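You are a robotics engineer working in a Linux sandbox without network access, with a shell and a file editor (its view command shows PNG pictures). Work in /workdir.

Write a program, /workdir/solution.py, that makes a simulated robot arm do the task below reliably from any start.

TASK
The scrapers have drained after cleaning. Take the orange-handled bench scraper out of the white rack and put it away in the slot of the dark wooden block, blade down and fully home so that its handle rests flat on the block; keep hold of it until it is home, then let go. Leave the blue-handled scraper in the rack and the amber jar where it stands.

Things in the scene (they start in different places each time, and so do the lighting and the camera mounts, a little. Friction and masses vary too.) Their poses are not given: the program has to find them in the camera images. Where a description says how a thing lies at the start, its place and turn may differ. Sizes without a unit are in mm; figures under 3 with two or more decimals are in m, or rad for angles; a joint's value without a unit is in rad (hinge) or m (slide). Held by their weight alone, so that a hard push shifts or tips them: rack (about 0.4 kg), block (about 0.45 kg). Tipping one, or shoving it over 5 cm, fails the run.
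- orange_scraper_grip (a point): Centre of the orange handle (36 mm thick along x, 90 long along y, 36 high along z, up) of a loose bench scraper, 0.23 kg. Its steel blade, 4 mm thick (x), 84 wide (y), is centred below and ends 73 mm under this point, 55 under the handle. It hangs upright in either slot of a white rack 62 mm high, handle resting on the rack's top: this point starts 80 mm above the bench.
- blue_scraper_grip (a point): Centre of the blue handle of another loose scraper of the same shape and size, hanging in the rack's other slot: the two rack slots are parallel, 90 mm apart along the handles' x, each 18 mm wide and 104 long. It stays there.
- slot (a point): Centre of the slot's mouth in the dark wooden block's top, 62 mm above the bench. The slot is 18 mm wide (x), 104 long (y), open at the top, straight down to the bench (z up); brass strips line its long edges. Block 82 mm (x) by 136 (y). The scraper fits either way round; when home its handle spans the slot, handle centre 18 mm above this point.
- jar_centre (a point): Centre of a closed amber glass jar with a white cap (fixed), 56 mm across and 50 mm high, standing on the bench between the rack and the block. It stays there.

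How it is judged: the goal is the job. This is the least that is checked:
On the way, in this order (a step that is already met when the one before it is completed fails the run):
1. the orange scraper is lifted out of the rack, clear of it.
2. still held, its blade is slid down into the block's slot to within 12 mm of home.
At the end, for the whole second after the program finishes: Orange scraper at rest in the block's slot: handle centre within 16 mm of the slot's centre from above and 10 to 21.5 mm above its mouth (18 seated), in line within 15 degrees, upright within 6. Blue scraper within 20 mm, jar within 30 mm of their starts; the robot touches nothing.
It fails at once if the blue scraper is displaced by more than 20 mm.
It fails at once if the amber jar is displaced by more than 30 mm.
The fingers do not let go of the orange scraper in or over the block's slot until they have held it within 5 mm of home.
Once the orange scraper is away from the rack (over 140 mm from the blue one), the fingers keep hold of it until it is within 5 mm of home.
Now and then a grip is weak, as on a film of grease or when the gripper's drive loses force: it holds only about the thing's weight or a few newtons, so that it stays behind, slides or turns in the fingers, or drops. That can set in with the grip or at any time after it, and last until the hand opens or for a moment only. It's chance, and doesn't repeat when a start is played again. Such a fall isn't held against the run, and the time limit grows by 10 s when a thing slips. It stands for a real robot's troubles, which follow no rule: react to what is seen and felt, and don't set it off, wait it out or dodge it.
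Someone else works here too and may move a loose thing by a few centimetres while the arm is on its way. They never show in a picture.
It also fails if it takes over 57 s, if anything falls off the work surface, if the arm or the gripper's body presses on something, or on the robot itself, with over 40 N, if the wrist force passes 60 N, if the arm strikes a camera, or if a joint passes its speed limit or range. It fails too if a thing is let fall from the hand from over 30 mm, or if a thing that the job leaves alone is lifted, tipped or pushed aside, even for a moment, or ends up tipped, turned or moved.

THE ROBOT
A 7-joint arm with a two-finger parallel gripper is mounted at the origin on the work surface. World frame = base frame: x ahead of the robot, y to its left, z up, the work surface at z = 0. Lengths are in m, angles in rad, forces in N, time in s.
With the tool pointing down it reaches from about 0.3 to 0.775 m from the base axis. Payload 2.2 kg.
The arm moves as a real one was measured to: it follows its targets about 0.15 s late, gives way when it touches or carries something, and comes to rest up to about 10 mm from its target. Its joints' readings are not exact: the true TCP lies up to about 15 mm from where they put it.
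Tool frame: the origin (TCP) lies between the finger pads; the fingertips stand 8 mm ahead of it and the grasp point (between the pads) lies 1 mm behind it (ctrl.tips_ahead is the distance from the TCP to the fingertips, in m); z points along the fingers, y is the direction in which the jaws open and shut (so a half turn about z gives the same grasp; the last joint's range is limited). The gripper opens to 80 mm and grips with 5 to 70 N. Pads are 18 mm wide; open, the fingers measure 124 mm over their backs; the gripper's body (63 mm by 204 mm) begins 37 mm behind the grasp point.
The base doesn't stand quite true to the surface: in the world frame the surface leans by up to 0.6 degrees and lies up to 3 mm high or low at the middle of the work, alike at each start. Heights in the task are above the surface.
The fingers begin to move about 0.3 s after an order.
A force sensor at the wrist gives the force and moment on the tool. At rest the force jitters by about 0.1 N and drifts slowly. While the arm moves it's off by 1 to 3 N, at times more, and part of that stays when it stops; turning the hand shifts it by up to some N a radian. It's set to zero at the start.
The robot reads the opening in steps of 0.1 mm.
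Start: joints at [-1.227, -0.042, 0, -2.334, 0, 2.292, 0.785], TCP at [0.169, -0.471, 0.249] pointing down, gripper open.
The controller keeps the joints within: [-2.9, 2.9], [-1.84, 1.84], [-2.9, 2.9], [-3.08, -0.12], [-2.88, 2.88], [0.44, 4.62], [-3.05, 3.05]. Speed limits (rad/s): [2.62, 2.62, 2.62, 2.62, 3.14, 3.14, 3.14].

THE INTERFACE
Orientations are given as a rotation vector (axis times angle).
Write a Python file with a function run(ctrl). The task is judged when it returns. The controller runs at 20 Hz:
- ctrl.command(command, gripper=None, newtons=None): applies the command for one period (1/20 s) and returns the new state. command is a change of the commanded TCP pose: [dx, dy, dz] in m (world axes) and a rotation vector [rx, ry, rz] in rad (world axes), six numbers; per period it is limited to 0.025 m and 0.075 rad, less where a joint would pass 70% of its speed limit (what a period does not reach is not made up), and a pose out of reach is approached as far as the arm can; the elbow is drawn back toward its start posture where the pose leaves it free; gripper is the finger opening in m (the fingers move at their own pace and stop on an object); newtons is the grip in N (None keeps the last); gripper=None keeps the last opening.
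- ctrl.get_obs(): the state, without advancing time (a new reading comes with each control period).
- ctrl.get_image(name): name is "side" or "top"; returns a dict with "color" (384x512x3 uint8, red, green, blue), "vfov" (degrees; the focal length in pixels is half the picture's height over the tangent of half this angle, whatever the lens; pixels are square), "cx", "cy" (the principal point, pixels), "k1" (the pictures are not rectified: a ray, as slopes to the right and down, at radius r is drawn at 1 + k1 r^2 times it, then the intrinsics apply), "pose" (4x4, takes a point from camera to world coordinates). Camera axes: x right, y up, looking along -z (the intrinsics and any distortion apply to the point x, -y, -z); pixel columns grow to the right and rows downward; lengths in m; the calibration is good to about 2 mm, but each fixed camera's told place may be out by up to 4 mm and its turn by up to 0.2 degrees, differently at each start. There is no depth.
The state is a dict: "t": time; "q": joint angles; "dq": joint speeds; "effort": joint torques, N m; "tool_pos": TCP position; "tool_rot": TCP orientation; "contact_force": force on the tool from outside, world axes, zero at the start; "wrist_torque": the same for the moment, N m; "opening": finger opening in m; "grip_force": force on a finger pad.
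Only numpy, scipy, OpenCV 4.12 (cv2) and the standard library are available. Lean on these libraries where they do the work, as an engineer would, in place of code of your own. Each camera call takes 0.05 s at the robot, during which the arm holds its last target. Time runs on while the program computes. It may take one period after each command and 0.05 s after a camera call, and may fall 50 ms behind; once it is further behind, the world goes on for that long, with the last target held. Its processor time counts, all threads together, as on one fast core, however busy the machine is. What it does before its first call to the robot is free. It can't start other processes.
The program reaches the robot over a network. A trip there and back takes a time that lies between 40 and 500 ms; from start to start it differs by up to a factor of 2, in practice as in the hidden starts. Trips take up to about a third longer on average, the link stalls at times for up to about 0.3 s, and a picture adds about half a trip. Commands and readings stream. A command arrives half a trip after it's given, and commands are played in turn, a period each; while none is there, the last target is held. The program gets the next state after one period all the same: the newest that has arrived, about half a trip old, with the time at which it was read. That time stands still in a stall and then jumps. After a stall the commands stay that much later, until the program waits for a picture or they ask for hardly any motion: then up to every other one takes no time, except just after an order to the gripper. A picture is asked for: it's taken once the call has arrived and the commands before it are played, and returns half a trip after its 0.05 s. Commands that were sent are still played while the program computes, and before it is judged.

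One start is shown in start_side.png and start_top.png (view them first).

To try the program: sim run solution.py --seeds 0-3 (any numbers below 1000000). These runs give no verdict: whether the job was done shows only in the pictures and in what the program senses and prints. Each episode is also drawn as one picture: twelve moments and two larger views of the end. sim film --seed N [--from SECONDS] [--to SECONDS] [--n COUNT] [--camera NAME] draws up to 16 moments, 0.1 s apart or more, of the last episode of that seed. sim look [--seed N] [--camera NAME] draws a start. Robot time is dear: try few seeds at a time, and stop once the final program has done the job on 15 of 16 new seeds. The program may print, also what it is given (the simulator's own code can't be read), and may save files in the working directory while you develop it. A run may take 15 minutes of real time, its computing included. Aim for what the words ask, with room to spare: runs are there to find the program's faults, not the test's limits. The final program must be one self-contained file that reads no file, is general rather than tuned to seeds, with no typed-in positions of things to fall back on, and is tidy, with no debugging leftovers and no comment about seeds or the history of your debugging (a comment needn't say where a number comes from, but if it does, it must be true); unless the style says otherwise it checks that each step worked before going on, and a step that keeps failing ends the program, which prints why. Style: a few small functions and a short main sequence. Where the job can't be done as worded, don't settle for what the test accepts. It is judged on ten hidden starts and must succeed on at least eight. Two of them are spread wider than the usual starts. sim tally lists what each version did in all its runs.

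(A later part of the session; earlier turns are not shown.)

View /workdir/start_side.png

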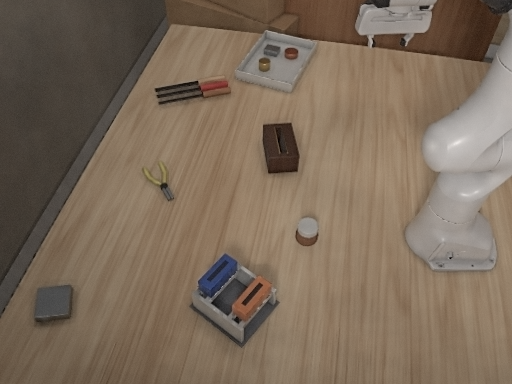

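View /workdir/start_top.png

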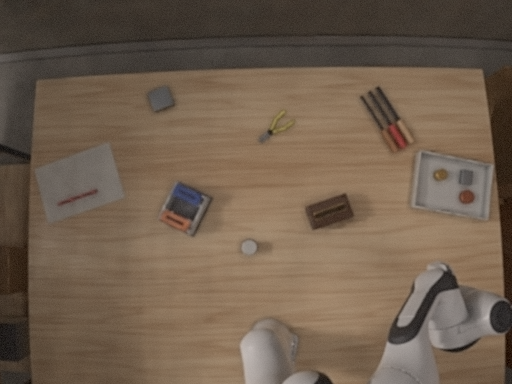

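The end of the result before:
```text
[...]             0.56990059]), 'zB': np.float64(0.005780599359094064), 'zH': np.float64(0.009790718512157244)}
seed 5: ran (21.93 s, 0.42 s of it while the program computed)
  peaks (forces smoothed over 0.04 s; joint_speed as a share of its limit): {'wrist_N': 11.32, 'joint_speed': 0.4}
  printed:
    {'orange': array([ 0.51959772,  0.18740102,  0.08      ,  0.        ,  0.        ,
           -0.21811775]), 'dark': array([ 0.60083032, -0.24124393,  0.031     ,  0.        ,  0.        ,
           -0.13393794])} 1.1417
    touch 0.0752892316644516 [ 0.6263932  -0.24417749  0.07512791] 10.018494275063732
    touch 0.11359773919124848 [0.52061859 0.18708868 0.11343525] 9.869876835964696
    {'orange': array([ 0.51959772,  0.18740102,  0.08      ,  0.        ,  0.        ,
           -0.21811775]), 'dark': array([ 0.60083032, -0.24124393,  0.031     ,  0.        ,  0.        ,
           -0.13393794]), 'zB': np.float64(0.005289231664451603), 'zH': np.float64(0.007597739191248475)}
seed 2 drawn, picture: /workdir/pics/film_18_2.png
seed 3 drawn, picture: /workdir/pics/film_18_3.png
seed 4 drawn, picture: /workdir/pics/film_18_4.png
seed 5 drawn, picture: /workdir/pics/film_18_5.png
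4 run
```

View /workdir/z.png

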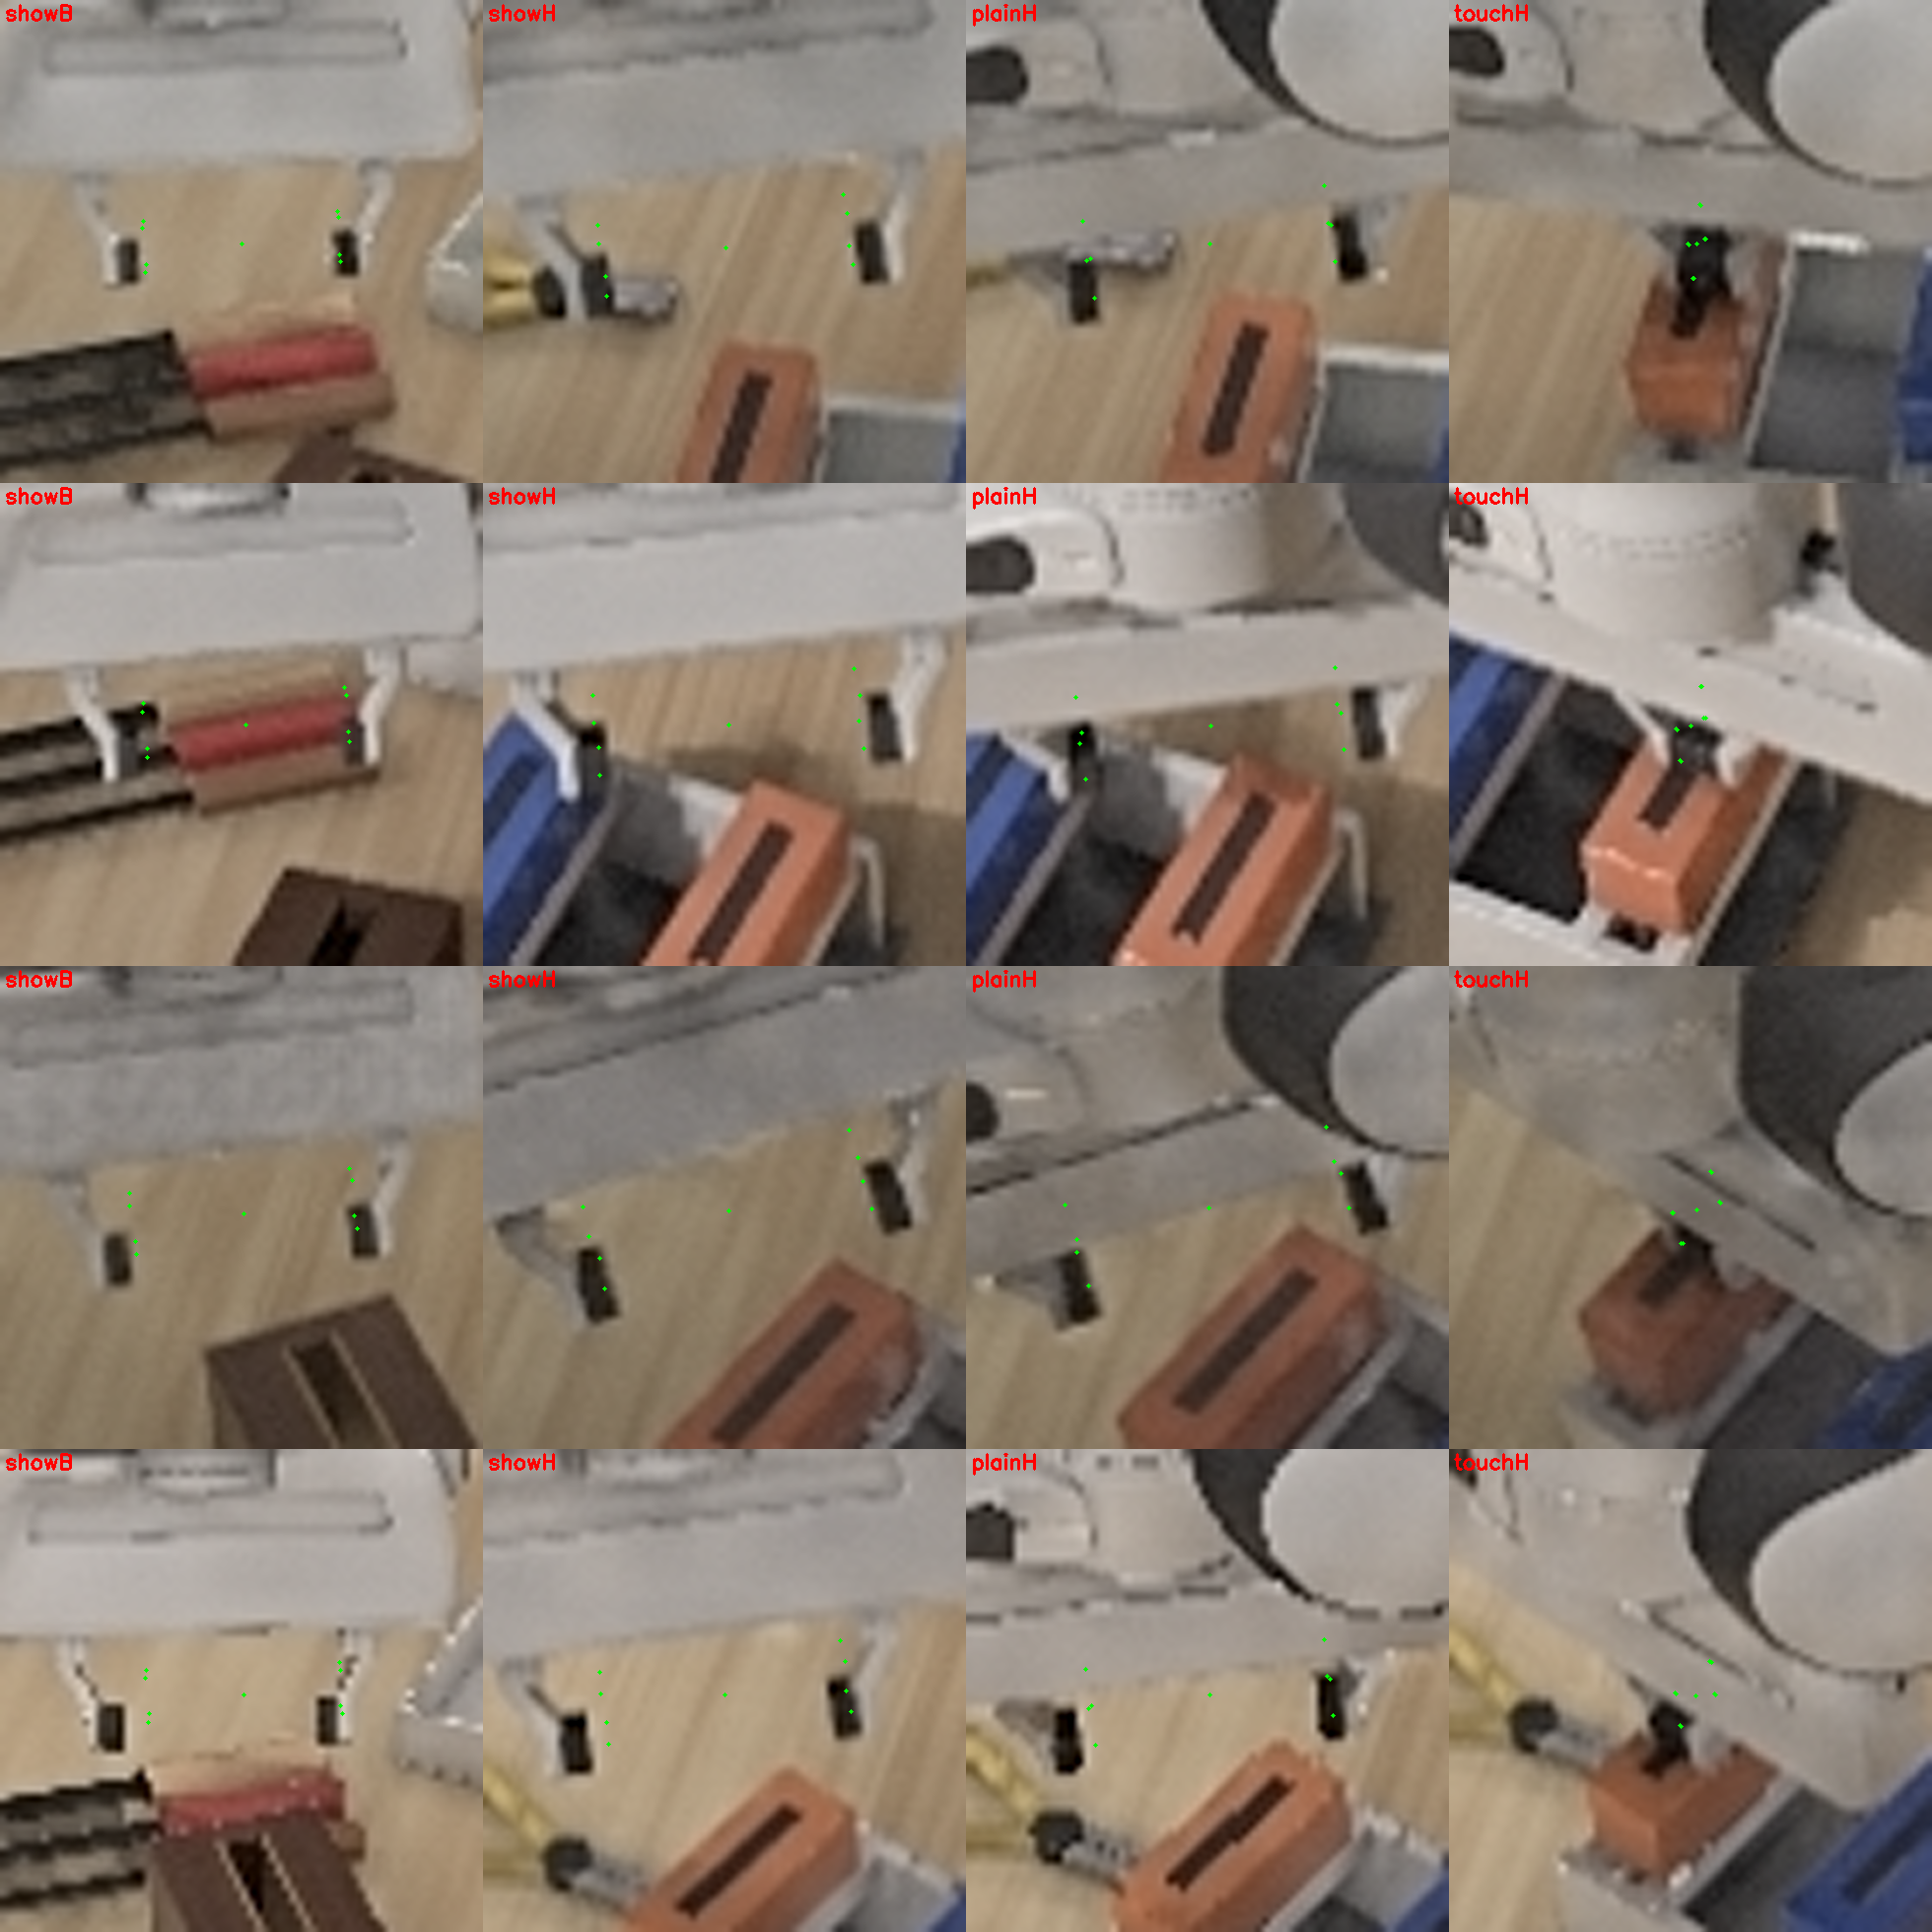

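```bash
cd /workdir; cat > solution.py <<'E'
"""Move the orange bench scraper from the rack into the slot of the wooden block.

Things and hand are all located in the side camera, so that its mounting error cancels;
heights, which it can't tell from distance, are found by touch.
A pose is [x, y, z, roll, pitch, yaw]. The hand's pose is that of a handle it would hold:
with no rotation it points down and its jaws close along x.
"""
import itertools
from collections import deque, namedtuple

import cv2
import numpy as np
from scipy.ndimage import map_coordinates
from scipy.optimize import least_squares
from scipy.spatial.transform import Rotation

Thing = namedtuple("Thing", "name size height colour edge")  # height: of its centre, at rest
HANDLE = Thing("orange handle", (0.036, 0.090, 0.036), 0.080, "orange", "red")
BLOCK = Thing("block", (0.082, 0.136, 0.062), 0.031, "brown", "dark")
BLADE_SIZE, BLADE_REACH = (0.004, 0.084, 0.055), 0.073
PAD_SIZE = (0.008, 0.018, 0.018)

RATE = 20
GRIP_NEWTONS = 60
GRIP_DEPTH = 0.004    # the TCP grips this far below the handle's centre
CLEAR_OPENING = 0.064  # clears the orange handle inside and the blue one outside
TRAVEL_HEIGHT = 0.195
TRIES = 3

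DOWN = Rotation.from_matrix([[0, 1, 0], [1, 0, 0], [0, 0, -1]])
CORNERS = np.array(list(itertools.product((-0.5, 0.5), repeat=3)))


class Failed(Exception):
    """A step did not work."""


class Slipped(Failed):
    """The scraper is not in the fingers as it should be."""


# ---------------------------------------------------------------- geometry

def turn(pose):
    return Rotation.from_euler("xyz", pose[3:])


def place(pose, points):
    """World positions of points given in the frame of pose."""
    return pose[:3] + turn(pose).apply(points)


def compose(pose, local):
    return np.r_[place(pose, local[:3]), (turn(pose) * turn(local)).as_euler("xyz")]


def inverse(pose):
    back = turn(pose).inv()
    return np.r_[-back.apply(pose[:3]), back.as_euler("xyz")]


def at_height(pose, z):
    return np.r_[pose[:2], z, pose[3:]]


def box(pose, size, centre=(0, 0, 0)):
    return place(pose, CORNERS * size + centre)


def hand_boxes(hand, opening):
    """Gripper body with wrist, and the two fingers."""
    return [box(hand, (0.204, 0.056, 0.2), (0, 0, 0.138))] + [
        box(hand, (0.022, 0.022, 0.05), (side * (opening / 2 + 0.011), 0, 0.017)) for side in (-1, 1)]


def pad_boxes(hand, opening):
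    return [box(hand, PAD_SIZE, (side * (opening + PAD_SIZE[0]) / 2, 0, 0.001)) for side in (-1, 1)]


def scraper_boxes(handle):
    return [box(handle, HANDLE.size), box(handle, BLADE_SIZE, (0, 0, BLADE_SIZE[2] / 2 - BLADE_REACH))]


def paint(shape, point_sets):
    """Mask of the convex hulls of sets of (column, row) points."""
    mask = np.zeros(shape, np.uint8)
    for points in point_sets:
        cv2.fillConvexPoly(mask, cv2.convexHull(np.int32(np.round(points * 16))), 1, shift=4)
    return mask


# ---------------------------------------------------------------- vision

class View:
    """A picture as colour maps relative to the bench, with its camera model."""

    def __init__(self, shot):
        rgb = shot["color"].astype(np.float32)
        self.focal = len(rgb) / 2 / np.tan(np.radians(shot["vfov"]) / 2)
        self.centre, self.k1 = np.array([shot["cx"], shot["cy"]]), shot["k1"]
        self.axes, self.eye = shot["pose"][:3, :3] * [1, -1, -1], shot["pose"][:3, 3]
        r, g, b = cv2.split(rgb / np.median(rgb[100:300:4, 130:380:4], axis=(0, 1)))
        dark, red, tint = 1 - 0.3 * r - 0.6 * g - 0.1 * b, r - np.maximum(g, b), (r - g) / (r + g + 0.1)
        self.maps = {"dark": dark, "red": red, "hidden": np.zeros(r.shape, np.uint8),
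                     "orange": np.minimum(red / 0.14, tint / 0.12),
                     "brown": np.minimum(dark / 0.45, tint / 0.06 + 0.4),
                     "black": (dark - 0.1) / 0.7}

    def project(self, points):
        local = (points - self.eye) @ self.axes
        slope = local[..., :2] / local[..., 2:]
        return self.centre + self.focal * slope * (1 + self.k1 * (slope ** 2).sum(-1, keepdims=True))

    def along_ray(self, points, z):
        """The points at height z that look the same as these."""
        return self.eye + (points - self.eye) * (z - self.eye[2]) / (points[..., 2:] - self.eye[2])

    def sample(self, name, pixels):
        return map_coordinates(self.maps[name], [pixels[..., 1], pixels[..., 0]], order=1, mode="nearest")

    def hide(self, boxes):
        """Ignore whatever these boxes cover."""
        self.maps["hidden"] = paint(self.maps["dark"].shape, map(self.project, boxes))
        return self


def search(views, colour, shape, poses, span, cell):
    """Best match to colour of the boxes shape(pose), over poses shifted by up to span in x and y.

    The poses share one position. Returns the pose and its score (1 is a perfect match).
    """
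    centre, rim = poses[0][:3], 4
    half = int(max(abs(v.along_ray(np.vstack(shape(p)), centre[2]) - centre).max()
                   for v in views for p in poses) / cell) + rim + 1
    xs, ys = (np.arange(-round(s / cell) - half, round(s / cell) + half + 1) * cell for s in span)
    grid = centre + np.stack(np.broadcast_arrays(xs, ys[:, None], 0), -1)
    plans = [np.float32((np.clip(v.sample(colour, px), 0, 1) - 0.5) * (1 - v.sample("hidden", px)))
             for v in views for px in [v.project(grid)]]
    matches = []
    for pose in poses:
        scores = []
        for view, plan in zip(views, plans):
            outlines = [(view.along_ray(b, centre[2]) - centre)[:, :2] / cell + half for b in shape(pose)]
            inside = paint((2 * half + 1,) * 2, outlines)
            ring = cv2.dilate(inside, np.ones((2 * rim + 1,) * 2)) - inside
            scores.append(cv2.matchTemplate(plan, np.float32(inside / inside.sum() - ring / ring.sum()), cv2.TM_CCORR))
        _, score, _, (col, row) = cv2.minMaxLoc(np.min(scores, axis=0))
        matches.append((np.r_[grid[row + half, col + half], pose[3:]], score))
    return max(matches, key=lambda match: match[1])


def find_edges(view, thing, pose, reach):
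    """Visible points on the thing's outline, their normals, and the nearby edges in the picture."""
    corners, pixels = CORNERS * thing.size, view.project(box(pose, thing.size))
    hull = cv2.convexHull(np.float32(pixels), returnPoints=False)[:, 0]
    points, normals = [], []
    for i, j in zip(hull, np.roll(hull, -1)):
        side = pixels[j] - pixels[i]
        length = np.linalg.norm(side)
        for share in np.arange(2, length - 2) / length:
            points.append(corners[i] + share * (corners[j] - corners[i]))
            normals.append([side[1] / length, -side[0] / length])
    points, normals = np.array(points), np.array(normals)
    steps = np.arange(-reach - 1, reach + 1.1, 0.25)
    scans = view.project(place(pose, points))[:, None] + steps[:, None] * normals[:, None]
    profile = view.sample(thing.edge, scans)
    drop = profile[:, :-8] - profile[:, 8:]
    seen = (drop.max(1) > 0.05) & ~view.sample("hidden", scans[:, 4:-4]).any(1)
    edges = scans[np.arange(len(scans)), drop.argmax(1) + 4]
    return points[seen], normals[seen], edges[seen]


def refine(view, thing, start, expected, spread):
    """Fit the thing's outline to the picture. spread: how far it may be from expected, in its own frame."""
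    spread = np.maximum(spread, 1e-5)
    change = compose(inverse(expected), start) / spread
    for reach in (3, 2, 2):
        points, normals, edges = find_edges(view, thing, compose(expected, change * spread), reach)
        if len(points) < 15:
            raise Failed(f"too little of the {thing.name} is in sight")

        def residuals(x):
            miss = ((view.project(place(compose(expected, x * spread), points)) - edges) * normals).sum(1)
            return np.r_[np.sign(miss) * np.sqrt(0.5 * np.log1p((miss / 0.6) ** 2)), x]

        change = least_squares(residuals, change, method="lm", max_nfev=60, ftol=1e-3).x
    return compose(expected, change * spread)


def locate(views, thing, near=None):
    """Pose of a thing standing upright: anywhere within reach, or close to an earlier pose."""
    if near is None:
        poses = [np.array([0.5, 0, thing.height, 0, 0, yaw]) for yaw in np.radians(np.arange(-90, 90, 10))]
        near, score = search(views, thing.colour, lambda p: [box(p, thing.size)], poses, (0.3, 0.55), 0.006)
        if score < 0.3:
            raise Failed(f"the {thing.name} is not seen standing upright")
    poses = [near + [0, 0, 0, 0, 0, yaw] for yaw in np.radians(np.arange(-24, 25, 4))]
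    pose, score = search(views[:1], thing.colour, lambda p: [box(p, thing.size)], poses, (0.06, 0.06), 0.002)
    if score < 0.3:
        raise Failed(f"the {thing.name} is not where it was")
    return refine(views[0], thing, pose, pose, (0.01, 0.01, 0, 0, 0, 0.2))


def locate_in_hand(view, hand, opening):
    """Pose of the held handle relative to the hand. It may have slid down or swung between the pads."""
    view.hide(hand_boxes(hand, opening))
    expected = compose(hand, np.array([0, 0, GRIP_DEPTH, 0, 0, 0]))
    poses = [expected + [0, 0, 0, roll, 0, 0] for roll in np.radians(np.arange(-30, 31, 5))]
    pose, score = search([view], HANDLE.colour, lambda p: [box(p, HANDLE.size)], poses, (0.03, 0.04), 0.0015)
    if score < 0.15:
        raise Slipped("the handle is not seen in the fingers")
    pose = refine(view, HANDLE, pose, expected, (0.002, 0.002, 0.005, 0.1, 0, 0))
    return compose(inverse(hand), pose)


def showing_pose(view, target):
    """A hand pose near target that shows the open pads to the camera against bare bench."""
    view.maps["clutter"] = cv2.dilate(view.maps["dark"], np.ones((23, 19)))
    options = []
    for dx, dy, z in itertools.product(np.arange(-0.18, 0.01, 0.02), (-0.08, -0.04, 0), (0.18, 0.22)):
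        x, y = target[:2] + [dx, dy]
        pose = np.array([x, y, z, 0.45, 0, np.arctan2(x - view.eye[0], view.eye[1] - y)])
        clutter = view.sample("clutter", view.project(np.mean(pad_boxes(pose, 0.08), axis=1))).max()
        options.append((max(clutter, 0.25) + np.linalg.norm([dx, dy, z - 0.18]) + (np.hypot(x, y) < 0.35), pose))
    return min(options, key=lambda option: option[0])[1]


# ---------------------------------------------------------------- motion

class Arm:
    """Moves the hand in the side camera's world, trimming away the arm's tracking error."""

    TRIM_GAIN = 0.07
    TRIM_LIMIT = np.array([0.012] * 3 + [0.05] * 3)

    def __init__(self, ctrl):
        self.ctrl, self.state = ctrl, ctrl.get_obs()
        self.offset = np.zeros(6)  # true pose minus reading
        self.trim = np.zeros(6)
        self.sent = self.reading()
        self.targets = deque([self.sent], maxlen=12)  # covers the delay from command to reading
        self.forces = deque([0.0], maxlen=6)

    def reading(self):
        rotation = Rotation.from_rotvec(self.state["tool_rot"]) * DOWN.inv()
        return np.r_[self.state["tool_pos"], rotation.as_euler("xyz")]

    def pose(self):
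        return self.reading() + self.offset

    def target(self):
        return self.targets[-1] + self.offset

    def force(self):
        """Smoothed upward force on the hand."""
        return np.median(self.forces)

    def holding(self):
        return abs(self.state["opening"] - HANDLE.size[0]) < 0.004

    def step(self, target, trim=1, **grip):
        self.targets.append(target - self.offset)
        now = self.reading()
        error = np.clip(now, np.min(self.targets, 0), np.max(self.targets, 0)) - now
        self.trim = np.clip(self.trim + self.TRIM_GAIN * error * trim, -self.TRIM_LIMIT, self.TRIM_LIMIT)
        pose = self.targets[-1] + self.trim
        change = np.r_[pose[:3] - self.sent[:3], (turn(pose) * turn(self.sent).inv()).as_rotvec()]
        self.state, self.sent = self.ctrl.command(change, **grip), pose
        self.forces.append(self.state["contact_force"][2])

    def hold(self, seconds, **options):
        for _ in range(round(seconds * RATE)):
            self.step(self.target(), **options)

    def move(self, goal, speed=0.4, **options):
        start = self.target()
        way = goal - start
        seconds = 1.5 * max(np.linalg.norm(way[:3]) / speed, np.linalg.norm(way[3:]) / 1.25, 0.25)
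        for share in np.linspace(0, 1, int(seconds * RATE) + 2)[1:]:
            self.step(start + way * share ** 2 * (3 - 2 * share), **options)

    def settle(self, tolerance=0.002):
        """Wait until the hand is at rest, and over its target if it gets there soon."""
        poses = deque(maxlen=5)
        for _ in range(2 * RATE):
            self.step(self.target())
            poses.append(self.pose())
            error = self.pose() - self.target()
            if (len(poses) == 5 and np.ptp(poses, axis=0)[:3].max() < 0.001
                    and np.linalg.norm(error[:2]) < tolerance and abs(error[3:]).max() < 10 * tolerance):
                return

    def lower(self, z, speed, newtons=3):
        """Go straight down to height z; stop and return True on meeting something."""
        free = self.force()
        for _ in range(int((self.target()[2] - z) / speed * RATE) + self.targets.maxlen):
            self.step(at_height(self.target(), max(z, self.target()[2] - speed / RATE)), trim=[1, 1, 0, 1, 1, 1])
            if min(self.forces[-1], self.forces[-2]) > free + newtons:
                self.hold(0.35, trim=0)
                return True
        return False

    def fingers(self, opening, newtons=GRIP_NEWTONS):
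        """Order the fingers and wait until they have stopped."""
        self.hold(0.6, trim=0, gripper=opening, newtons=newtons)
        for _ in range(2 * RATE):
            if abs(self.state["opening"] - opening) < 0.002 or (opening == 0 and self.state["grip_force"] > 0.8 * newtons):
                return
            self.hold(1 / RATE, trim=0)

    def look(self, camera="side"):
        view = View(self.ctrl.get_image(camera))
        self.hold(1 / RATE, trim=0)
        return view


# ---------------------------------------------------------------- steps

def calibrate(arm, scene, thing, pose, opening):
    """Measure the arm's offset near a thing: see the pads, then touch its top. Returns its fresh pose."""
    arm.move(showing_pose(scene, pose), gripper=0.08)
    arm.settle(0.005)
    view, hand = arm.look(), arm.pose()
    pads, score = search([view], "black", lambda p: pad_boxes(p, arm.state["opening"]), [hand], (0.03, 0.04), 0.001)
    if score < 0.3:
        raise Failed("the finger pads are not seen")
    reading = arm.reading()
    arm.offset[:3] = pads[:3] - reading[:3]
    pose = locate([view], thing, pose)
    print("DBG pads", score, arm.offset[:3])

    touch = pose[2] + thing.size[2] / 2 + arm.ctrl.tips_ahead
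    arm.move(at_height(pose, touch + 0.024), speed=0.25, gripper=opening, newtons=10)
    arm.settle(0.005)
    if not arm.lower(touch - 0.024, speed=0.025):
        raise Failed(f"the top of the {thing.name} was not felt")
    rise = touch - arm.reading()[2]
    arm.offset[:3] = view.along_ray(pads[:3], reading[2] + rise) - reading[:3]
    print("DBG offset", thing.name, arm.offset[:3], pose)
    return pose


def grasp(arm, handle):
    """From touching the handle's top, grip it in the middle."""
    arm.move(at_height(handle, handle[2] + 0.042))
    arm.fingers(CLEAR_OPENING)
    arm.settle()
    if arm.lower(handle[2] - GRIP_DEPTH, speed=0.045, newtons=4):
        raise Failed("the fingers met something beside the handle")
    arm.settle()
    print("DBG grasp err", arm.pose() - handle)
    arm.fingers(0)
    if not arm.holding():
        raise Failed("the fingers did not close on the handle")


def check_grip(arm):
    """Look at the held scraper; returns the view and the handle's pose relative to the hand."""
    view = arm.look()
    if not arm.holding():
        raise Slipped("the scraper has left the fingers")
    grip = locate_in_hand(view, arm.pose(), arm.state["opening"])
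    print("DBG grip", round(arm.state["t"], 1), grip, arm.force(), arm.state["grip_force"])
    return view, grip


def run(ctrl):
    np.set_printoptions(precision=4, suppress=True, linewidth=200)
    arm = Arm(ctrl)
    views = [arm.look("side"), arm.look("top")]
    handle, block = locate(views, HANDLE), locate(views, BLOCK)
    block = calibrate(arm, views[0], BLOCK, block, 0.045)
    at_block = arm.offset.copy()
    arm.move(at_height(arm.target(), 0.16))
    handle = calibrate(arm, views[0], HANDLE, handle, 0)
    grasp(arm, handle)
    arm.move(at_height(handle, handle[2] + 0.025), speed=0.08)
    arm.settle(0.005)
    check_grip(arm)
    arm.move(at_height(handle, TRAVEL_HEIGHT), speed=0.15)
    arm.offset = at_block
    arm.move(at_height(block, TRAVEL_HEIGHT), speed=0.3)
    arm.move(at_height(block, 0.165), speed=0.1)
    arm.settle(0.004)
    view, grip = check_grip(arm)
    hand = arm.pose()
    block = locate([view.hide(hand_boxes(hand, 0.036) + scraper_boxes(compose(hand, grip)))], BLOCK, block)
    print("DBG block", block)
    home = compose(at_height(block, HANDLE.height), inverse(grip))
    arm.move(at_height(home, home[2] + 0.070), speed=0.1)
    arm.settle()
    check_grip(arm)
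    print("DBG seat", arm.lower(home[2] - 0.02, speed=0.035), arm.pose() - home, arm.force())
    check_grip(arm)
    arm.move(at_height(arm.target(), arm.pose()[2] - 0.002), trim=0)
    arm.fingers(CLEAR_OPENING)
    arm.move(at_height(arm.target(), TRAVEL_HEIGHT), speed=0.2)
    arm.settle(0.01)
    view = arm.look()
    handle = locate([view], HANDLE, at_height(block, HANDLE.height))
    print("DBG final", compose(inverse(block), handle))
E
cat > tail.py <<'E'

_run = run
class _Spy:
    def __init__(s, c): s.c=c; s.tips_ahead=c.tips_ahead; s.log=[]; s.shots=[]; s.arm=None
    def get_obs(s): return s.c.get_obs()
    def command(s, d, **k):
        o=s.c.command(d, **k); s.log.append((s.arm.targets[-1].copy(), s.arm.offset.copy(), o)); return o
    def get_image(s, n):
        im=s.c.get_image(n); s.shots.append((n, im, len(s.log))); return im
def run(ctrl):
    import pickle, time, traceback
    np.set_printoptions(precision=4, suppress=True, linewidth=200)
    spy=_Spy(ctrl); init=Arm.__init__
    def hook(a,c): init(a,c); spy.arm=a
    Arm.__init__=hook
    try: _run(spy)
    except Exception: print(traceback.format_exc())
    Arm.__init__=init
    fn='d/r%d.pkl'%(time.time_ns()//10**6%10**9); print(fn)
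    pickle.dump((spy.log,spy.shots),open(fn,'wb'))
E
cat > t2.py <<'E'
import solution as S
from solution import *
import pickle,glob,time
cv2.setNumThreads(1)
np.set_printoptions(precision=4,suppress=True,linewidth=200)
s0=S.search
def spy(*a):
    t=time.time(); r=s0(*a); print('[%.2f %.2fs]'%(r[1],time.time()-t),end=' '); return r
S.search=spy
for f in sorted(glob.glob('d/s*.pkl')):
    D=pickle.load(open(f,'rb')); V=[View(D[n][0]) for n in ('side','top')]
    for th in (HANDLE,BLOCK):
        t=time.time(); p=locate(V,th); t=time.time()-t; q=locate([View(D['side'][1])],th,p); print(p[[0,1,5]],(q-p)[[0,1,5]],'%.2f'%t,(showing_pose(V[0],p)-p)[:3])
for f in sorted(glob.glob('d/f*.pkl')):
  F,log,shots=pickle.load(open(f,'rb'))
  for tag,d,o in shots:
    if tag[:4] in('show','plai'):
        hand=np.r_[o['tool_pos'],(Rotation.from_rotvec(o['tool_rot'])*DOWN.inv()).as_euler('xyz')]; v=View(d['side'])
        p,s=s0([v], "black", lambda p: pad_boxes(p, o["opening"]), [hand], (0.03, 0.04), 0.001)
        print(tag,round(s,2),v.along_ray(p[:3],hand[2]-F['z'+tag[-1]])-hand[:3])
for f in sorted(glob.glob('d/e*.pkl')):
  F,log,shots=pickle.load(open(f,'rb'))
  for tag,d,o in shots:
    if tag in('closed','lifted','over','over2','in'):
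        hand=np.r_[o['tool_pos'],(Rotation.from_rotvec(o['tool_rot'])*DOWN.inv()).as_euler('xyz')]; v=View(d['side'])
        hand[2]-=.007
        g=locate_in_hand(v,hand,.036); print(tag,g)
        if tag[:4]=='over': print(locate([v.hide(hand_boxes(hand, 0.036) + scraper_boxes(compose(hand, g)))], BLOCK, F['dark'])-F['dark'])
E
OMP_NUM_THREADS=1 python3 t2.py
```

```text
[0.61 0.06s] [0.77 0.09s] [0.77 0.08s] [0.54   0.196  0.4189] [-0.0026  0.0031  0.0314] 0.17 [-0.   0.   0.1]
[0.62 0.04s] [0.74 0.12s] [0.74 0.13s] [ 0.5349 -0.3337 -0.4273] [-0.  0.  0.] 0.20 [-0.04   0.     0.149]
[0.66 0.03s] [0.75 0.08s] [0.75 0.08s] [ 0.6492  0.1629 -0.4529] [ 0.002 -0.004  0.   ] 0.15 [-0.02 -0.08  0.1 ]
[0.74 0.05s] [0.76 0.13s] [0.77 0.11s] [ 0.5273 -0.218   0.436 ] [-0.  0. -0.] 0.20 [-0.04   0.     0.149]
[0.70 0.03s] [0.77 0.08s] [0.76 0.08s] [ 0.5209  0.1873 -0.2459] [-0. -0.  0.] 0.14 [-0.   -0.04  0.1 ]
[0.55 0.04s] [0.62 0.14s] [0.64 0.12s] [ 0.6006 -0.2413 -0.1347] [0. 0. 0.] 0.22 [-0.    -0.04   0.189]
[0.71 0.04s] [0.72 0.10s] [0.72 0.10s] [0.6211 0.0865 0.0885] [ 0.002 -0.002 -0.   ] 0.18 [-0.04 -0.04  0.1 ]
[0.62 0.04s] [0.61 0.12s] [0.62 0.14s] [ 0.6273 -0.3097 -0.2558] [-0.     0.002 -0.   ] 0.19 [-0.    -0.04   0.149]
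[0.71 0.03s] [0.78 0.08s] [0.78 0.08s] [ 0.622   0.1    -0.4189] [-0.0008  0.0022 -0.0016] 0.13 [-0.   0.   0.1]
[0.62 0.03s] [0.60 0.12s] [0.61 0.11s] [ 0.627  -0.3248  0.5644] [-0.006  0.01   0.   ] 0.19 [-0.    -0.04   0.149]
[0.64 0.03s] [0.73 0.09s] [0.74 0.09s] [ 0.644   0.238  -0.4189] [-0.0028  0.0057 -0.0212] 0.14 [-0.   0.   0.1]
[0.70 0.05s] [0.68 0.12s] [0.69 0.12s] [ 0.5955 -0.1222  0.5656] [-0. -0.  0.] 0.19 [-0.     0.     0.149]
[0.63 0.04s] [0.71 0.09s] [0.72 0.09s] [ 0.535   0.1746 -0.1615] [-0.     -0.002   0.0698] 0.16 [-0.   -0.04  0.14]
[0.55 0.05s] [0.72 0.12s] [0.72 0.13s] [ 0.6381 -0.2255 -0.545 ] [-0. -0.  0.] 0.20 [-0.    -0.08   0.189]
[0.59 0.03s] [0.71 0.08s] [0.71 0.09s] [0.4661 0.2775 0.2645] [-0.002 -0.     0.   ] 0.14 [-0.   -0.04  0.1 ]
[0.72 0.05s] [0.70 0.12s] [0.71 0.11s] [ 0.4794 -0.1618 -0.2946] [-0. -0.  0.] 0.19 [-0.     0.     0.149]
[0.64 0.03s] [0.69 0.08s] [0.69 0.08s] [ 0.6077  0.1871 -0.2571] [ 0.002 -0.002  0.   ] 0.13 [-0.   0.   0.1]
[0.68 0.05s] [0.74 0.14s] [0.74 0.14s] [ 0.5436 -0.2862  0.5966] [-0.  0. -0.] 0.21 [-0.04   0.     0.149]
[0.67 0.04s] [0.79 0.09s] [0.79 0.09s] [0.5579 0.3058 0.2712] [ 0.    -0.002  0.   ] 0.16 [-0.   -0.04  0.1 ]
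[0.69 0.05s] [0.70 0.12s] [0.70 0.12s] [ 0.6092 -0.0503 -0.2144] [ 0. -0.  0.] 0.20 [-0.     0.     0.149]
[0.70 0.04s] [0.75 0.08s] [0.75 0.10s] [ 0.6637  0.154  -0.3085] [ 0.002 -0.004  0.   ] 0.15 [-0.   -0.04  0.14]
[0.65 0.03s] [0.72 0.11s] [0.73 0.11s] [ 0.6086 -0.2143 -0.425 ] [-0. -0.  0.] 0.17 [-0.    -0.08   0.189]
[0.61 0.03s] [0.81 0.08s] [0.81 0.07s] [ 0.5512  0.3354 -0.5179] [ 0.  0. -0.] 0.13 [-0.12 -0.04  0.14]
[0.64 0.03s] [0.62 0.11s] [0.62 0.14s] [ 0.5939 -0.1919  0.206 ] [-0. -0.  0.] 0.17 [-0.08   0.     0.149]
showB 0.51 [ 0.0002  0.0056 -0.0053]
plainB 0.57 [-0.0029  0.0089 -0.0053]
showH 0.54 [-0.0032  0.0034 -0.0076]
plainH 0.58 [-0.0032  0.0046 -0.0076]
showB 0.28 [ 0.004  -0.0037 -0.0053]
plainB 0.41 [-0.0011  0.0055 -0.0053]
showH 0.48 [-0.0032  0.0026 -0.0076]
plainH 0.47 [-0.0043  0.0007 -0.0076]
showB 0.48 [-0.0011  0.0121 -0.0058]
plainB 0.52 [-0.0033  0.0101 -0.0058]
showH 0.59 [-0.0036  0.0041 -0.0098]
plainH 0.55 [-0.0047  0.0072 -0.0098]
showB 0.59 [ 0.006   0.0182 -0.0052]
plainB 0.58 [ 0.0039  0.0153 -0.0052]
showH 0.61 [ 0.0037  0.0078 -0.0078]
plainH 0.63 [ 0.0026  0.0069 -0.0078]
[0.29 0.09s] closed [-0.0021 -0.0017 -0.001  -0.0443 -0.      0.    ]
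[0.33 0.10s] lifted [-0.0041 -0.0043 -0.0002 -0.069   0.      0.    ]
[0.41 0.12s] over [-0.0006 -0.0003  0.0065  0.021   0.      0.    ]
[0.72 0.12s] [ 0.0004 -0.0007 -0.      0.      0.     -0.0011]
[0.40 0.11s] over2 [ 0.001   0.0006 -0.0013 -0.0547 -0.      0.    ]
[0.64 0.11s] [ 0.0007 -0.0014 -0.      0.      0.     -0.0039]
[0.42 0.10s] in [ 0.0003  0.0008 -0.0011 -0.0415 -0.      0.    ]
[0.34 0.08s] closed [-0.0004 -0.0007  0.008   0.0304 -0.      0.    ]
[0.35 0.09s] lifted [-0.0042 -0.0005  0.0079  0.0353  0.      0.    ]
[0.39 0.11s] over [-0.002  -0.0018  0.006   0.0316  0.      0.    ]
[0.62 0.12s] [ 0. -0.  0.  0. -0.  0.]
[0.36 0.11s] over2 [-0.0008 -0.001   0.0062  0.0253 -0.      0.    ]
[0.58 0.11s] [ 0. -0.  0.  0.  0.  0.]
[0.34 0.11s] in [-0.0015 -0.0017  0.0073  0.0451 -0.      0.    ]
```

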